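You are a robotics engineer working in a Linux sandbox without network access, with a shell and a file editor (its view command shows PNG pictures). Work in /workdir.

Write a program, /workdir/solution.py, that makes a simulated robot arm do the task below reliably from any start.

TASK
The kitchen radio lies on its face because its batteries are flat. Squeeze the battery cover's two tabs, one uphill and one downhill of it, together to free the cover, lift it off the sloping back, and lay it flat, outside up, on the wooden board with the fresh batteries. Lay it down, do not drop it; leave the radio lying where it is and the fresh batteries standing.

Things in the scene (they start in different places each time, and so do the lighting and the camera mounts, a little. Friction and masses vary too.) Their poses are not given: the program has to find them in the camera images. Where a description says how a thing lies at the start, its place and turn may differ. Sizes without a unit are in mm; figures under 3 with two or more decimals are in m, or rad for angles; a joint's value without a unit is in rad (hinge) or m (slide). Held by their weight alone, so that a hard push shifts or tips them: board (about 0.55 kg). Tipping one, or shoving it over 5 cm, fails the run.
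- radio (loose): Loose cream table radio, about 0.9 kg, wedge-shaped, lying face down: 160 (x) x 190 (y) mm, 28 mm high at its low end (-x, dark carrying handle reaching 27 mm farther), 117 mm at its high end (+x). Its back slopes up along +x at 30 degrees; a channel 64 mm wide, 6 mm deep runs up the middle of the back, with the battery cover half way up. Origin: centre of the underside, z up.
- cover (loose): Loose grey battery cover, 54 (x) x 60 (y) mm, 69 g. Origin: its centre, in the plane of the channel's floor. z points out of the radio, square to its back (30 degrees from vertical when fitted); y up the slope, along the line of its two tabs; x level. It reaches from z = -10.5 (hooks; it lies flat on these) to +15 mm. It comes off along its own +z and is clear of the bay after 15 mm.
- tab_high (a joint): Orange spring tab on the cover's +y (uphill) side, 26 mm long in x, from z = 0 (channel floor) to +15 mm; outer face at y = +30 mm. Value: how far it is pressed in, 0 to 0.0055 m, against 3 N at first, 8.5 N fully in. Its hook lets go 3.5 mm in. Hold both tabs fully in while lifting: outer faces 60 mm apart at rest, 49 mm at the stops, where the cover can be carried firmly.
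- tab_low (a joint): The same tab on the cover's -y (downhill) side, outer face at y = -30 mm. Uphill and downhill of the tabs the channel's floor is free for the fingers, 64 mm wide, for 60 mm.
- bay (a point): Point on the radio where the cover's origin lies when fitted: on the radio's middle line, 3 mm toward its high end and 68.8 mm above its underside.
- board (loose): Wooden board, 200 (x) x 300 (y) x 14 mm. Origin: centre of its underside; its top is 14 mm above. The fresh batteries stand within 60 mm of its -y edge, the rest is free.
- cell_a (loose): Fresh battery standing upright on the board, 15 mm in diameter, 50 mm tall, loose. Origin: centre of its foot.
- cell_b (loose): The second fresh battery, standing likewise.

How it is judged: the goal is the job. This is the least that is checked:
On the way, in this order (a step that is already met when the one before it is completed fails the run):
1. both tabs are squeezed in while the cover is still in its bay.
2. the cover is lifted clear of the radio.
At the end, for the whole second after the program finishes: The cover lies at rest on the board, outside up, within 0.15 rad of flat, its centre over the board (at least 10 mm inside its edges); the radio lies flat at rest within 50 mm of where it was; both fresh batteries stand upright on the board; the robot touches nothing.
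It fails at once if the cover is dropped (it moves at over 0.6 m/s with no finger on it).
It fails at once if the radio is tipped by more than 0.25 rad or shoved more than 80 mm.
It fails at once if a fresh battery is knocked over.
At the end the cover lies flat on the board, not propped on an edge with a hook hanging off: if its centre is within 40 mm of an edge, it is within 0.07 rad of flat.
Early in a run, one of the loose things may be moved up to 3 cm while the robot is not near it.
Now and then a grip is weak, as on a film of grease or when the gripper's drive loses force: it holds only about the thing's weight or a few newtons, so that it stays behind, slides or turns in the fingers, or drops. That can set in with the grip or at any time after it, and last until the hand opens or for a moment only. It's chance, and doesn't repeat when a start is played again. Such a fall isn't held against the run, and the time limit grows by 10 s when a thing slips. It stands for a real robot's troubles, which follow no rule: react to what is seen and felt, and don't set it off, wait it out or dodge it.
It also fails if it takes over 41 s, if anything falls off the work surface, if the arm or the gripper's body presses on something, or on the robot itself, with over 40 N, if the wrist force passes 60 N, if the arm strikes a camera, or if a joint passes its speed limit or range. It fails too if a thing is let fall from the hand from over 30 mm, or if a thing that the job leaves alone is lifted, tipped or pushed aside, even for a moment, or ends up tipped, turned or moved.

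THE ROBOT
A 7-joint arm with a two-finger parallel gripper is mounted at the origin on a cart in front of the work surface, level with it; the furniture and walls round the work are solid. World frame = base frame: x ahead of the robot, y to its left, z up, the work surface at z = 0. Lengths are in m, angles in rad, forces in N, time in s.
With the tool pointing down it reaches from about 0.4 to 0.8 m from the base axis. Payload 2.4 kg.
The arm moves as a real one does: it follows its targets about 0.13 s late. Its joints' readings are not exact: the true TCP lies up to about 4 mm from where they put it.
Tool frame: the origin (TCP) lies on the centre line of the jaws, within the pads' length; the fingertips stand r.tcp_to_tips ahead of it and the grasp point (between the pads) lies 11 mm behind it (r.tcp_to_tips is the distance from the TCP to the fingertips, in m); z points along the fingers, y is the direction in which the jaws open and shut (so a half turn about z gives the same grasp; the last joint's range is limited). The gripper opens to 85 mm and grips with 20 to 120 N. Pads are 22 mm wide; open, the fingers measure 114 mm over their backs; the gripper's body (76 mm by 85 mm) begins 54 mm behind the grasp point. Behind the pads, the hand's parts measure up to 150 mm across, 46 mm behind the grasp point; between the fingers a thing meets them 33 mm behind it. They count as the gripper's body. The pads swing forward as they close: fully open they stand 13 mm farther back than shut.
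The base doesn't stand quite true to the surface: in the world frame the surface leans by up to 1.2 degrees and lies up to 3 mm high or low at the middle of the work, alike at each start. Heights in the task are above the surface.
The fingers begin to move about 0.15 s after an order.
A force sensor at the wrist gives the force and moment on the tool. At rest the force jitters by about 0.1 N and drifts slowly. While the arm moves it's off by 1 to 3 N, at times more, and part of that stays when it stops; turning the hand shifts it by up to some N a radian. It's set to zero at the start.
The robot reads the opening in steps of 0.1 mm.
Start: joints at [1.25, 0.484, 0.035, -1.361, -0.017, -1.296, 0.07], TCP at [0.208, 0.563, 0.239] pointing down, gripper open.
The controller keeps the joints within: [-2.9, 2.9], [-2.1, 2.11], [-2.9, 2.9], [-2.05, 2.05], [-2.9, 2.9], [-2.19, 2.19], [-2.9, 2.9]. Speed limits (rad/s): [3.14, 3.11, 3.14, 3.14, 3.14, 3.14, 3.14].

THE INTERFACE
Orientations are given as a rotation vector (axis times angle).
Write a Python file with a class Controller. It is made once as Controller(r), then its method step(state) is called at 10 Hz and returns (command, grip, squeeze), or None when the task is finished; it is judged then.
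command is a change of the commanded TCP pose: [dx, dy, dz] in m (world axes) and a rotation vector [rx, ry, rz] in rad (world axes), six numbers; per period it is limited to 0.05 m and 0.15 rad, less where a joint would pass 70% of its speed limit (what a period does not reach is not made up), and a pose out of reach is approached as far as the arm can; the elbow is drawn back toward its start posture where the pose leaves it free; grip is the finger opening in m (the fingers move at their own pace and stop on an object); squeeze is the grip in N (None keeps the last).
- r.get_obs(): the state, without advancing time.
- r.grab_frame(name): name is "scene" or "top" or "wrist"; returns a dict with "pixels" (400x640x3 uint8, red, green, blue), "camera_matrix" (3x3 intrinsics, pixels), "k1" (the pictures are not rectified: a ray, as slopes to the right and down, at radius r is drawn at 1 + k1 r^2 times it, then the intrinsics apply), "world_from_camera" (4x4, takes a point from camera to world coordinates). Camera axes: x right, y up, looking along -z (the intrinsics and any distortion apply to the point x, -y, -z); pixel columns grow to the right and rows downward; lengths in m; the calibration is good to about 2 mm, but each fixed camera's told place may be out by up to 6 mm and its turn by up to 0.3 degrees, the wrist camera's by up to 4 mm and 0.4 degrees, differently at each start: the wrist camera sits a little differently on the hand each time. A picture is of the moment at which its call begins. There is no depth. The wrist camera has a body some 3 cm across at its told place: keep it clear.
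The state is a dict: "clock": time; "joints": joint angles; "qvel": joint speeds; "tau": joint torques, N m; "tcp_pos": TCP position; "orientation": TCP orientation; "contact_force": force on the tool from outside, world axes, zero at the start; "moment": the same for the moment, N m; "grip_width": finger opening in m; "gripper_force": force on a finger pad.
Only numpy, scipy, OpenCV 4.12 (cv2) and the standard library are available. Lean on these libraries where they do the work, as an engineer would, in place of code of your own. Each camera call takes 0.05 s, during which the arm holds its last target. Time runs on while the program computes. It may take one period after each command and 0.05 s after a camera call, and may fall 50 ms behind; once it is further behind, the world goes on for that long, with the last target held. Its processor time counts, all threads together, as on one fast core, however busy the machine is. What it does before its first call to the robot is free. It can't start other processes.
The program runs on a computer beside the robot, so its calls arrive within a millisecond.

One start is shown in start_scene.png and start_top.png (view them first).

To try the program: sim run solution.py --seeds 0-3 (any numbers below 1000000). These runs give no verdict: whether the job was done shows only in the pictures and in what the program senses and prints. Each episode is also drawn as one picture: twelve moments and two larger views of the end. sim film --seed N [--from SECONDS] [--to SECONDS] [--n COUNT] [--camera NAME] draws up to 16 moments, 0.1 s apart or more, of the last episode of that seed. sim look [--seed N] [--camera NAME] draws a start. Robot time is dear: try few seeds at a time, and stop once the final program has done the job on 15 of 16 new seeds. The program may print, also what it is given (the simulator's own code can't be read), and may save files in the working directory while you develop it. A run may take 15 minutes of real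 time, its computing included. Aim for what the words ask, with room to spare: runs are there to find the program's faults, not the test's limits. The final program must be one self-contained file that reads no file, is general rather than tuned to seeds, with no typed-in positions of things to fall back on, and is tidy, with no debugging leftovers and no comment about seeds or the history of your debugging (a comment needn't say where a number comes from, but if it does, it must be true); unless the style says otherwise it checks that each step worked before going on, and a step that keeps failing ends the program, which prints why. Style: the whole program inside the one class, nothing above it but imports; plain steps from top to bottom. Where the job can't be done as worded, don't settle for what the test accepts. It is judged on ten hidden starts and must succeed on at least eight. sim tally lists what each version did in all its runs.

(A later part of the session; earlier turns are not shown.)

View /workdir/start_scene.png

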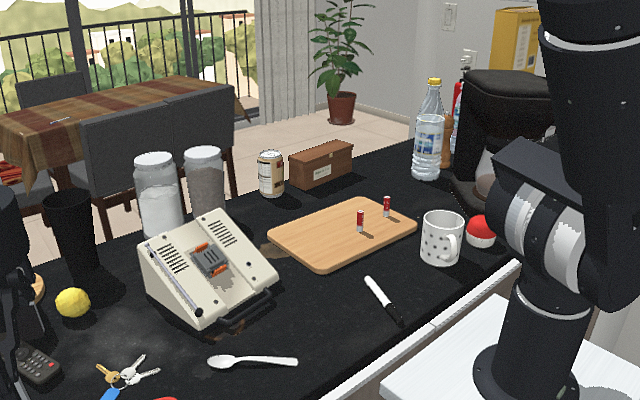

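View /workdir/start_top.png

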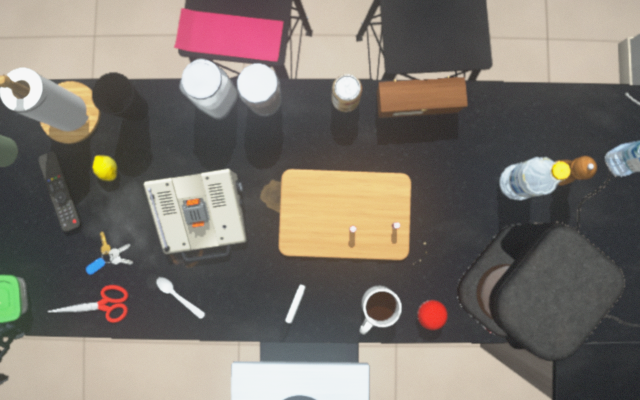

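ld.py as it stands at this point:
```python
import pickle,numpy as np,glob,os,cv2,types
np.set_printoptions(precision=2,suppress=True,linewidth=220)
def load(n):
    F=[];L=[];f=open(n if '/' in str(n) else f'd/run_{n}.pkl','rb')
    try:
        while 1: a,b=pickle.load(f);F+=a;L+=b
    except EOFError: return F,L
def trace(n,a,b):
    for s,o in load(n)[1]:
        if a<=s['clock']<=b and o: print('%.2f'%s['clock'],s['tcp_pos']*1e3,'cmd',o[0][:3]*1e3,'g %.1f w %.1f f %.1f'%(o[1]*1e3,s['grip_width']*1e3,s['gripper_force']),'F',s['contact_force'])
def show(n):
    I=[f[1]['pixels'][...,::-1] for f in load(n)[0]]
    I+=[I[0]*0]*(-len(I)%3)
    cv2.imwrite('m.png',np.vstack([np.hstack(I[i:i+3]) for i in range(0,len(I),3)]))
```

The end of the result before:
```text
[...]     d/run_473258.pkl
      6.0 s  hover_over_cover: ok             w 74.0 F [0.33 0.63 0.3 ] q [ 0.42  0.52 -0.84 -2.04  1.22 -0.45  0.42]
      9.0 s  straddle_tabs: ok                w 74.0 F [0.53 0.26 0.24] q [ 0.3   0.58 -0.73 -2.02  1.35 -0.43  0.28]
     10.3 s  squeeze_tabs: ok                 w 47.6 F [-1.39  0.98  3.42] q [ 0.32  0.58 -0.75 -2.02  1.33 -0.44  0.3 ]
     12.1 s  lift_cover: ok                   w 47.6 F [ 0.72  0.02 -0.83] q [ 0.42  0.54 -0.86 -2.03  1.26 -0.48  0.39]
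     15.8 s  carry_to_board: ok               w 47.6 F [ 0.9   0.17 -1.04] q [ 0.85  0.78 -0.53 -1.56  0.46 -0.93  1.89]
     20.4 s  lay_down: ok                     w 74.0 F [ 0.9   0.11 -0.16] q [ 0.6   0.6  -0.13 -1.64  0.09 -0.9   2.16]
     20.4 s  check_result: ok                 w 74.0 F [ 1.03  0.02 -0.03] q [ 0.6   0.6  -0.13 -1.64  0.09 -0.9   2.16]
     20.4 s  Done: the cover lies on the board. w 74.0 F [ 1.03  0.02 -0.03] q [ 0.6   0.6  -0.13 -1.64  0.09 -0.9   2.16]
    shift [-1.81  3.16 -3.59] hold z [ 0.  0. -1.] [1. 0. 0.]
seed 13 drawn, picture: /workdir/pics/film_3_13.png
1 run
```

```bash
cd /workdir; python3 -c "
from ld import *
trace(473258,4.5,21);show(473258)"
```

View /workdir/m.png

View /workdir/pics/film_3_13.png

```text
4.55 [ 480.65 -134.62  107.27] cmd [-0.47  1.53  0.86] g 85.0 w 85.0 f 0.0 F [ 0.38 -0.54  0.16]
4.65 [ 479.96 -133.21  105.55] cmd [-0.26  1.1   1.37] g 85.0 w 85.0 f 0.0 F [ 0.4   0.07 -0.34]
4.75 [ 479.81 -130.95  106.07] cmd [-0.21  0.43  1.22] g 85.0 w 85.0 f 0.0 F [-0.11  0.14 -0.32]
4.85 [ 479.78 -128.93  106.98] cmd [-0.2  -0.18  0.94] g 85.0 w 85.0 f 0.0 F [0.39 0.52 0.02]
4.95 [ 479.25 -127.92  107.52] cmd [-0.05 -0.48  0.78] g 85.0 w 85.0 f 0.0 F [ 0.5   0.17 -0.09]
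5.05 [ 478.82 -127.91  108.2 ] cmd [ 0.08 -0.48  0.58] g 85.0 w 85.0 f 0.0 F [ 0.45 -0.05  0.19]
5.15 [ 479.18 -128.41  109.37] cmd [-0.02 -0.34  0.23] g 85.0 w 85.0 f 0.0 F [1.16 0.31 0.42]
5.25 [ 479.51 -128.96  110.27] cmd [-0.12 -0.17 -0.04] g 85.0 w 85.0 f 0.0 F [0.18 0.56 0.01]
5.35 [ 479.61 -129.33  110.7 ] cmd [0. 0. 0.] g 74.0 w 85.0 f 0.0 F [0.36 0.09 0.33]
5.50 [ 479.53 -129.66  110.91] cmd [-0.71 -0.77 -1.32] g 74.0 w 85.0 f 0.0 F [0.36 0.26 0.23]
5.60 [ 479.5  -129.71  111.02] cmd [-0.7  -0.76 -1.35] g 74.0 w 79.4 f 0.0 F [0.38 0.38 0.21]
5.70 [ 479.48 -130.11  110.75] cmd [-0.91 -0.9  -1.65] g 74.0 w 74.0 f 0.0 F [ 0.64  0.39 -0.06]
5.80 [ 478.9  -131.07  109.35] cmd [-0.23 -0.   -0.35] g 74.0 w 74.0 f 0.0 F [0.52 0.73 0.27]
5.90 [ 478.18 -132.01  107.68] cmd [-0.23  0.02 -0.23] g 74.0 w 74.0 f 0.0 F [-0.13  0.52  0.74]
6.00 [ 477.76 -132.36  106.74] cmd [ 0.  0. -0.] g 74.0 w 74.0 f 0.0 F [0.33 0.63 0.3 ]
6.20 [ 477.46 -132.09  106.4 ] cmd [ 1.18 -0.46 -1.53] g 74.0 w 74.0 f 0.0 F [0.36 0.72 0.42]
6.30 [ 477.33 -131.99  106.25] cmd [ 2.31 -0.86 -3.12] g 74.0 w 74.0 f 0.0 F [0.46 0.96 0.44]
6.40 [ 477.37 -132.53  105.02] cmd [ 3.71 -1.19 -4.88] g 74.0 w 74.0 f 0.0 F [1.11 0.26 1.16]
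6.50 [ 478.77 -132.71  101.54] cmd [ 3.   -1.03 -3.4 ] g 74.0 w 74.0 f 0.0 F [ 0.93  0.27 -0.37]
6.60 [ 482.55 -133.61   97.37] cmd [ 1.76 -0.72 -1.99] g 74.0 w 74.0 f 0.0 F [ 0.67  0.3  -0.42]
6.70 [ 485.86 -134.92   93.65] cmd [ 0.38 -0.2  -0.28] g 74.0 w 74.0 f 0.0 F [ 0.38  0.14 -0.45]
6.80 [ 487.83 -136.13   91.39] cmd [0.01 0.09 0.06] g 74.0 w 74.0 f 0.0 F [ 0.88 -0.01 -0.08]
6.90 [ 488.65 -136.71   90.76] cmd [-0.19  0.25  0.18] g 74.0 w 74.0 f 0.0 F [ 0.09 -0.04  0.03]
7.00 [ 488.89 -136.72   90.78] cmd [-0.26  0.25  0.18] g 74.0 w 74.0 f 0.0 F [0.5  0.09 0.14]
7.10 [ 488.94 -136.69   90.8 ] cmd [-0.28  0.24  0.17] g 74.0 w 74.0 f 0.0 F [ 0.47 -0.08 -0.07]
7.20 [ 489.12 -136.04   90.8 ] cmd [-0.33  0.05  0.17] g 74.0 w 74.0 f 0.0 F [0.58 0.19 0.28]
7.30 [ 489.15 -135.78   91.11] cmd [-0.34 -0.03  0.08] g 74.0 w 74.0 f 0.0 F [0.55 0.2  0.25]
7.40 [ 488.97 -135.78   91.55] cmd [-0.29 -0.03 -0.05] g 74.0 w 74.0 f 0.0 F [0.58 0.05 0.5 ]
7.50 [ 488.81 -135.78   91.86] cmd [-0.24 -0.03 -0.15] g 74.0 w 74.0 f 0.0 F [0.69 0.18 0.44]
7.60 [ 488.39 -135.74   91.89] cmd [-0.11 -0.04 -0.16] g 74.0 w 74.0 f 0.0 F [ 0.52 -0.14  0.53]
7.70 [ 487.78 -135.73   91.72] cmd [-0.  0.  0.] g 74.0 w 74.0 f 0.0 F [0.79 0.17 0.11]
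7.80 [ 487.5  -135.73   91.63] cmd [ 0.5  -0.07 -0.69] g 74.0 w 74.0 f 0.0 F [0.72 0.3  0.29]
7.90 [ 487.42 -135.73   91.6 ] cmd [ 0.93 -0.13 -1.41] g 74.0 w 74.0 f 0.0 F [0.72 0.29 0.2 ]
8.00 [ 487.58 -135.86   91.47] cmd [ 1.42 -0.19 -2.3 ] g 74.0 w 74.0 f 0.0 F [ 0.62 -0.06  0.42]
8.10 [ 487.8  -135.67   89.83] cmd [ 1.6  -0.28 -2.24] g 74.0 w 74.0 f 0.0 F [-0.08 -0.1   0.54]
8.20 [ 488.59 -135.56   87.09] cmd [ 1.74 -0.38 -2.07] g 74.0 w 74.0 f 0.0 F [ 0.16 -0.09 -0.08]
8.30 [ 490.54 -135.97   84.84] cmd [ 1.52 -0.32 -2.05] g 74.0 w 74.0 f 0.0 F [ 0.53  0.97 -0.24]
8.40 [ 492.55 -136.58   82.86] cmd [ 1.29 -0.2  -2.1 ] g 74.0 w 74.0 f 0.0 F [ 0.48  0.66 -0.  ]
8.50 [ 494.24 -137.04   80.87] cmd [ 1.16 -0.12 -2.15] g 74.0 w 74.0 f 0.0 F [ 0.26  0.58 -0.04]
8.60 [ 495.68 -137.32   78.83] cmd [ 0.76 -0.04 -1.59] g 74.0 w 74.0 f 0.0 F [0.73 0.5  0.12]
8.70 [ 496.9  -137.46   76.78] cmd [ 0.35  0.01 -0.9 ] g 74.0 w 74.0 f 0.0 F [ 0.67 -0.18  0.19]
8.80 [ 497.76 -137.5    75.09] cmd [-0.05  0.04 -0.14] g 74.0 w 74.0 f 0.0 F [ 0.12  0.26 -0.03]
8.90 [ 498.21 -137.51   74.04] cmd [-0.12  0.04  0.04] g 74.0 w 74.0 f 0.0 F [0.13 0.1  0.26]
9.00 [ 498.32 -137.5    73.73] cmd [-0.42  0.06  0.73] g 71.2 w 74.0 f 0.0 F [0.53 0.26 0.24]
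9.10 [ 498.34 -137.49   73.72] cmd [-0.39  0.06  0.69] g 68.5 w 74.0 f 0.0 F [0.64 0.15 0.15]
9.20 [ 498.42 -137.21   73.75] cmd [-0.37  0.06  0.65] g 65.7 w 71.4 f 0.0 F [ 0.45  0.37 -0.3 ]
9.30 [ 498.11 -137.51   74.22] cmd [-0.35  0.05  0.61] g 62.9 w 68.6 f 0.0 F [ 0.42 -0.07 -0.29]
9.40 [ 497.86 -137.65   75.29] cmd [-0.32  0.05  0.57] g 60.1 w 65.8 f 0.0 F [ 0.21  0.33 -0.19]
9.50 [ 497.74 -137.51   76.35] cmd [-0.3   0.05  0.53] g 57.3 w 63.1 f 0.0 F [ 0.67 -0.01 -0.08]
9.60 [ 497.05 -137.25   76.88] cmd [-0.28  0.04  0.49] g 54.6 w 60.3 f 0.1 F [0.31 0.26 0.13]
9.70 [ 496.49 -137.13   77.44] cmd [-0.26  0.04  0.46] g 51.8 w 57.5 f 4.2 F [-0.49  0.59  2.7 ]
9.80 [ 496.11 -137.09   77.93] cmd [-0.24  0.04  0.42] g 49.0 w 54.8 f 5.5 F [-0.55  0.38  2.56]
9.90 [ 495.76 -136.99   78.33] cmd [0. 0. 0.] g 34.0 w 52.0 f 6.9 F [-0.65  0.69  2.53]
10.00 [ 495.51 -136.94   78.72] cmd [0. 0. 0.] g 34.0 w 49.3 f 8.3 F [-1.43  0.87  3.62]
10.10 [ 495.47 -137.04   79.06] cmd [0. 0. 0.] g 34.0 w 47.7 f 34.8 F [-1.62  1.12  6.35]
10.20 [ 495.42 -137.07   79.11] cmd [0. 0. 0.] g 34.0 w 47.6 f 35.3 F [-1.95  0.8   3.17]
10.30 [ 495.41 -137.07   79.11] cmd [-0.  0.  0.] g 34.0 w 47.6 f 35.3 F [-1.39  0.98  3.42]
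10.40 [ 495.42 -137.08   79.12] cmd [-0.66  0.1   1.15] g 34.0 w 47.6 f 35.3 F [-1.34  1.    3.37]
10.50 [ 495.39 -137.04   79.13] cmd [-1.31  0.19  2.31] g 34.0 w 47.6 f 35.4 F [-0.93 -0.27  3.37]
10.60 [ 494.73 -136.61   79.41] cmd [-1.97  0.2   3.72] g 34.0 w 47.6 f 36.0 F [ 0.85 -0.35 -0.65]
10.70 [ 493.4  -136.43   81.31] cmd [-1.97  0.2   3.84] g 34.0 w 47.6 f 36.1 F [ 0.95  0.54 -0.24]
10.80 [ 491.67 -136.46   84.88] cmd [-2.04  0.31  3.81] g 34.0 w 47.6 f 36.1 F [ 0.6   0.53 -1.09]
10.90 [ 489.83 -136.31   88.92] cmd [-2.08  0.35  3.64] g 34.0 w 47.6 f 36.1 F [ 0.88  0.46 -0.75]
11.00 [ 487.91 -135.93   92.83] cmd [-2.1   0.33  3.51] g 34.0 w 47.6 f 36.1 F [ 0.16  0.25 -0.93]
11.10 [ 485.86 -135.56   96.51] cmd [-1.75  0.26  2.86] g 34.0 w 47.6 f 36.1 F [ 0.49  0.41 -0.55]
11.20 [ 483.81 -135.26   99.97] cmd [-1.07  0.16  1.71] g 34.0 w 47.6 f 36.1 F [ 1.22  0.33 -0.74]
11.30 [ 482.03 -135.05  102.92] cmd [-0.37  0.07  0.54] g 34.0 w 47.6 f 36.1 F [0.79 1.01 0.18]
11.40 [ 480.85 -134.87  104.87] cmd [ 0.02  0.01 -0.11] g 34.0 w 47.6 f 36.1 F [ 0.73  0.15 -0.39]
11.50 [ 480.3  -134.72  105.68] cmd [ 0.08 -0.02 -0.18] g 34.0 w 47.6 f 36.1 F [ 0.25  0.42 -0.81]
11.60 [ 480.17 -134.65  105.76] cmd [ 0.12 -0.04 -0.2 ] g 34.0 w 47.6 f 36.1 F [ 0.36  0.2  -0.6 ]
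11.70 [ 480.18 -134.64  105.76] cmd [ 0.12 -0.04 -0.2 ] g 34.0 w 47.6 f 36.1 F [ 0.39  0.15 -0.7 ]
11.80 [ 480.17 -134.63  105.75] cmd [ 0.12 -0.04 -0.2 ] g 34.0 w 47.6 f 36.1 F [ 0.26  0.11 -0.64]
11.90 [ 480.09 -134.93  105.75] cmd [ 0.15  0.04 -0.2 ] g 34.0 w 47.6 f 36.1 F [ 0.61  0.06 -0.73]
12.00 [ 480.2  -135.08  105.69] cmd [ 0.12  0.09 -0.18] g 34.0 w 47.6 f 36.1 F [ 0.75  0.06 -0.95]
12.10 [ 480.38 -134.72  105.33] cmd [-0.  0.  0.] g 34.0 w 47.6 f 36.1 F [ 0.72  0.02 -0.83]
12.25 [ 480.45 -134.64  104.73] cmd [-0.02 -0.02  6.85] g 34.0 w 47.6 f 36.1 F [ 0.57  0.25 -0.67]
12.35 [ 480.38 -134.47  104.74] cmd [ 0.   -0.08 13.51] g 34.0 w 47.6 f 36.1 F [ 0.75  0.68 -1.43]
12.45 [ 479.45 -134.32  108.66] cmd [ 0.54  4.42 16.46] g 34.0 w 47.6 f 36.1 F [ 0.11  0.63 -1.51]
12.55 [ 479.57 -134.64  120.17] cmd [ 0.89 11.17 10.36] g 34.0 w 47.6 f 36.1 F [ 0.4   0.23 -0.59]
12.65 [ 480.33 -131.51  135.26] cmd [ 1.13 18.25  3.83] g 34.0 w 47.6 f 36.1 F [ 1.03 -0.46 -0.36]
12.75 [ 481.71 -122.18  147.87] cmd [ 1.03 20.93  0.58] g 34.0 w 47.6 f 36.1 F [ 0.    0.89 -0.37]
12.85 [ 482.95 -105.95  153.83] cmd [ 0.97 21.41 -0.56] g 34.0 w 47.6 f 36.1 F [ 1.15  1.19 -0.05]
12.95 [484.02 -85.71 155.31] cmd [ 1.   21.33 -0.99] g 34.0 w 47.6 f 36.1 F [0.53 1.82 0.69]
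13.05 [485.04 -64.34 155.01] cmd [ 1.04 20.91 -0.88] g 34.0 w 47.6 f 36.1 F [ 0.28 -1.26  0.46]
13.15 [486.04 -42.96 154.16] cmd [ 1.09 20.49 -0.61] g 34.0 w 47.6 f 36.1 F [ 0.5 -0.7 -0.7]
13.25 [487.08 -21.97 153.26] cmd [ 1.12 20.18 -0.32] g 34.0 w 47.6 f 36.1 F [0.15 0.49 0.84]
13.35 [488.15  -1.44 152.57] cmd [ 1.15 20.01 -0.1 ] g 34.0 w 47.6 f 36.1 F [-0.69  0.52 -0.15]
13.45 [489.26  18.74 152.17] cmd [ 1.16 19.95  0.04] g 34.0 w 47.6 f 36.0 F [ 0.39 -0.5  -2.52]
13.55 [490.61  37.47 152.93] cmd [ 1.11 20.31 -0.17] g 34.0 w 47.6 f 36.1 F [ 0.69 -1.07 -1.  ]
13.65 [491.84  57.26 153.03] cmd [ 1.08 20.37 -0.19] g 34.0 w 47.6 f 36.1 F [ 0.71 -0.83 -3.1 ]
13.75 [492.99  77.58 152.82] cmd [ 1.09 20.26 -0.11] g 34.0 w 47.6 f 36.1 F [ 2.21  1.26 -0.2 ]
13.85 [494.1   98.01 152.63] cmd [ 1.1  20.12 -0.04] g 34.0 w 47.6 f 36.1 F [ 2.99  0.02 -0.57]
13.95 [495.22 118.36 152.51] cmd [ 1.11 20.01  0.02] g 34.0 w 47.6 f 36.1 F [ 1.02  0.11 -1.  ]
14.05 [496.32 138.6  152.41] cmd [ 1.13 19.93  0.06] g 34.0 w 47.6 f 36.1 F [0.14 0.38 0.73]
14.15 [497.22 159.51 152.43] cmd [ 1.21 19.64  0.07] g 34.0 w 47.6 f 36.1 F [ 0.34  0.56 -1.06]
14.25 [498.26 179.77 152.51] cmd [ 1.24 19.56  0.07] g 34.0 w 47.6 f 36.1 F [ 1.15 -0.12 -2.35]
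14.35 [499.42 199.58 152.56] cmd [ 0.89 13.45 -6.11] g 34.0 w 47.6 f 36.1 F [ 2.21 -0.11 -0.86]
14.45 [500.95 218.77 152.11] cmd [  0.39   7.03 -12.65] g 34.0 w 47.6 f 36.1 F [ 1.36 -0.18 -0.08]
14.55 [502.46 233.86 147.55] cmd [ -0.21  -0.01 -19.8 ] g 34.0 w 47.6 f 36.1 F [ 2.31  1.64 -0.92]
14.65 [502.52 242.53 136.61] cmd [ -0.13  -0.97 -20.87] g 34.0 w 47.6 f 36.1 F [ 0.31 -0.1  -0.81]
14.75 [503.5  245.69 119.95] cmd [ -0.42  -1.77 -21.72] g 34.0 w 47.6 f 36.1 F [0.05 1.69 0.25]
14.85 [502.95 244.94  99.55] cmd [ -0.25  -1.54 -15.6 ] g 34.0 w 47.6 f 36.1 F [ 0.62 -0.39 -1.11]
14.95 [502.27 243.28  78.56] cmd [-0.05 -1.04 -8.64] g 34.0 w 47.6 f 36.1 F [ 0.86  0.28 -0.37]
15.05 [501.48 241.47  61.35] cmd [ 0.19 -0.5  -1.01] g 34.0 w 47.6 f 36.1 F [ 1.05 -1.06 -1.46]
15.15 [501.11 239.99  50.58] cmd [ 0.3  -0.05  0.69] g 34.0 w 47.6 f 36.1 F [ 0.52 -0.02 -0.96]
15.25 [501.01 238.91  46.22] cmd [0.33 0.27 1.8 ] g 34.0 w 47.6 f 36.1 F [ 0.66  0.4  -0.93]
15.35 [501.65 238.9   46.72] cmd [0.14 0.27 1.65] g 34.0 w 47.6 f 36.1 F [ 0.59  0.4  -0.21]
15.45 [502.18 239.26  48.65] cmd [-0.02  0.16  1.07] g 34.0 w 47.6 f 36.1 F [ 0.84  0.31 -0.57]
15.55 [502.36 239.61  50.37] cmd [-0.08  0.06  0.56] g 34.0 w 47.6 f 36.1 F [ 0.28  0.17 -0.53]
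15.65 [502.3  239.78  51.45] cmd [-0.06  0.01  0.23] g 34.0 w 47.6 f 36.1 F [ 0.53 -0.27 -1.02]
15.75 [502.14 239.81  51.94] cmd [0. 0. 0.] g 34.0 w 47.6 f 36.1 F [ 0.9   0.17 -1.04]
15.85 [502.03 239.78  52.11] cmd [0. 0. 0.] g 34.0 w 47.6 f 36.1 F [ 0.86  0.17 -0.9 ]
15.95 [501.97 239.72  52.1 ] cmd [-0. -0. -1.] g 34.0 w 47.6 f 36.1 F [ 0.68  0.28 -0.92]
16.05 [501.97 239.71  52.  ] cmd [-0. -0. -1.] g 34.0 w 47.6 f 36.1 F [ 0.78  0.32 -0.57]
16.15 [502.01 239.72  51.35] cmd [-0. -0. -1.] g 34.0 w 47.6 f 36.1 F [ 1.26 -0.08 -0.65]
16.25 [501.93 239.72  50.32] cmd [-0. -0. -1.] g 34.0 w 47.6 f 36.1 F [ 0.4  -0.1  -0.98]
16.35 [501.92 239.7   49.29] cmd [-0. -0. -1.] g 34.0 w 47.6 f 36.1 F [ 0.65  0.06 -1.1 ]
16.45 [501.93 239.71  48.31] cmd [-0. -0. -1.] g 34.0 w 47.6 f 36.1 F [ 0.85  0.4  -0.59]
16.55 [501.94 239.72  47.34] cmd [-0. -0. -1.] g 34.0 w 47.6 f 36.1 F [ 0.72  0.18 -0.59]
16.65 [501.94 239.73  46.34] cmd [-0. -0. -1.] g 34.0 w 47.6 f 36.1 F [ 1.05  0.38 -0.35]
16.75 [501.94 239.72  45.35] cmd [-0. -0. -1.] g 34.0 w 47.6 f 36.1 F [ 1.27 -0.01 -0.56]
16.85 [501.96 239.73  44.36] cmd [-0. -0. -1.] g 34.0 w 47.6 f 36.1 F [ 0.87  0.57 -0.58]
16.95 [501.95 239.74  43.37] cmd [-0. -0. -1.] g 34.0 w 47.6 f 36.1 F [ 1.47 -0.12 -0.44]
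17.05 [501.95 239.75  42.37] cmd [-0. -0. -1.] g 34.0 w 47.6 f 36.1 F [ 1.23  0.32 -0.95]
17.15 [501.95 239.73  41.36] cmd [-0. -0. -1.] g 34.0 w 47.6 f 36.1 F [ 0.71  0.22 -0.96]
17.25 [501.96 239.74  40.37] cmd [-0. -0. -1.] g 34.0 w 47.6 f 36.1 F [ 0.44  0.58 -0.36]
17.35 [501.96 239.73  39.37] cmd [-0. -0. -1.] g 34.0 w 47.6 f 36.1 F [ 1.2   0.35 -0.55]
17.45 [501.96 239.75  38.37] cmd [-0. -0. -1.] g 34.0 w 47.6 f 36.1 F [ 0.35  0.22 -0.76]
17.55 [502.06 239.69  37.61] cmd [0. 0. 1.] g 34.0 w 47.6 f 36.6 F [-0.54  0.08  7.93]
17.65 [502.63 239.75  37.58] cmd [0. 0. 0.] g 34.0 w 47.6 f 36.6 F [-0.83 -0.14  7.9 ]
17.75 [502.59 239.77  37.65] cmd [0. 0. 0.] g 34.0 w 47.6 f 36.4 F [ 0.68 -0.34  3.24]
17.85 [502.58 239.74  37.62] cmd [ 0.    0.   -0.49] g 50.5 w 47.6 f 36.5 F [ 0.81 -0.3   4.22]
17.95 [502.58 239.75  37.59] cmd [ 0.    0.   -0.54] g 53.5 w 47.6 f 36.7 F [ 0.63 -0.33  6.26]
18.05 [502.18 239.81  37.05] cmd [ 0.    0.   -0.58] g 56.4 w 50.4 f 7.8 F [ 0.39 -0.92  4.6 ]
18.15 [501.93 239.84  36.36] cmd [-0.    0.   -0.63] g 59.3 w 53.3 f 6.0 F [ 0.28 -0.1   3.78]
18.25 [501.85 239.89  35.68] cmd [-0.    0.   -0.68] g 62.3 w 56.2 f 4.7 F [ 0.6  -0.01  1.08]
18.35 [501.82 239.87  34.95] cmd [-0.    0.   -0.73] g 65.2 w 59.1 f 3.4 F [ 0.93  0.98 -0.38]
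18.45 [501.76 239.82  34.15] cmd [-0.    0.   -0.78] g 68.1 w 62.1 f 0.0 F [0.88 0.48 0.06]
18.55 [501.54 239.67  33.18] cmd [-0.   -0.   -0.83] g 71.1 w 65.1 f 0.0 F [ 0.83  0.08 -0.18]
18.65 [501.7  239.66  32.53] cmd [-0.   -0.   -0.88] g 74.0 w 68.0 f 0.0 F [ 0.99 -0.16  0.13]
18.75 [501.84 239.72  31.88] cmd [0. 0. 0.] g 74.0 w 71.0 f 0.0 F [0.83 0.09 0.05]
18.85 [501.86 239.72  31.18] cmd [0.03 0.   2.88] g 74.0 w 73.9 f 0.0 F [ 0.8  -0.07  0.06]
18.95 [501.82 239.7   31.13] cmd [0.09 0.01 5.56] g 74.0 w 74.0 f 0.0 F [ 0.92 -0.01 -0.34]
19.05 [502.24 239.84  33.29] cmd [ 0.01 -0.03  8.38] g 74.0 w 74.0 f 0.0 F [ 1.17 -0.31 -0.09]
19.15 [501.7 239.5  38.1] cmd [0.2  0.07 8.54] g 74.0 w 74.0 f 0.0 F [ 0.6   1.04 -0.81]
19.25 [501.03 239.05  45.31] cmd [0.43 0.2  8.77] g 74.0 w 74.0 f 0.0 F [0.19 0.2  0.42]
19.35 [501.76 239.44  54.22] cmd [0.24 0.08 7.74] g 74.0 w 74.0 f 0.0 F [1.36 0.38 1.53]
19.45 [502.53 239.9   63.15] cmd [ 0.   -0.05  4.8 ] g 74.0 w 74.0 f 0.0 F [ 0.34  0.15 -0.05]
19.55 [502.98 240.13  71.  ] cmd [-0.14 -0.12  1.95] g 74.0 w 74.0 f 0.0 F [-0.26  0.3   0.03]
19.65 [503.16 240.16  76.45] cmd [-0.2  -0.13 -0.22] g 74.0 w 74.0 f 0.0 F [ 0.59 -0.24  0.37]
19.75 [503.   240.05  78.99] cmd [-0.15 -0.1  -0.41] g 74.0 w 74.0 f 0.0 F [0.49 0.28 0.22]
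19.85 [503.2  240.15  79.57] cmd [-0.2  -0.13 -0.59] g 74.0 w 74.0 f 0.0 F [0.62 0.05 0.3 ]
19.95 [503.32 240.22  79.43] cmd [-0.24 -0.15 -0.55] g 74.0 w 74.0 f 0.0 F [0.73 0.51 0.16]
20.05 [502.41 239.7   78.65] cmd [ 0.03  0.01 -0.31] g 74.0 w 74.0 f 0.0 F [0.48 0.69 0.19]
20.15 [502.03 239.42  77.96] cmd [ 0.15  0.09 -0.1 ] g 74.0 w 74.0 f 0.0 F [ 0.09 -0.14  0.29]
20.25 [502.01 239.38  77.61] cmd [0.15 0.1  0.  ] g 74.0 w 74.0 f 0.0 F [0.62 0.02 0.02]
20.35 [502.14 239.46  77.49] cmd [0. 0. 0.] g 74.0 w 74.0 f 0.0 F [ 0.9   0.11 -0.16]
```

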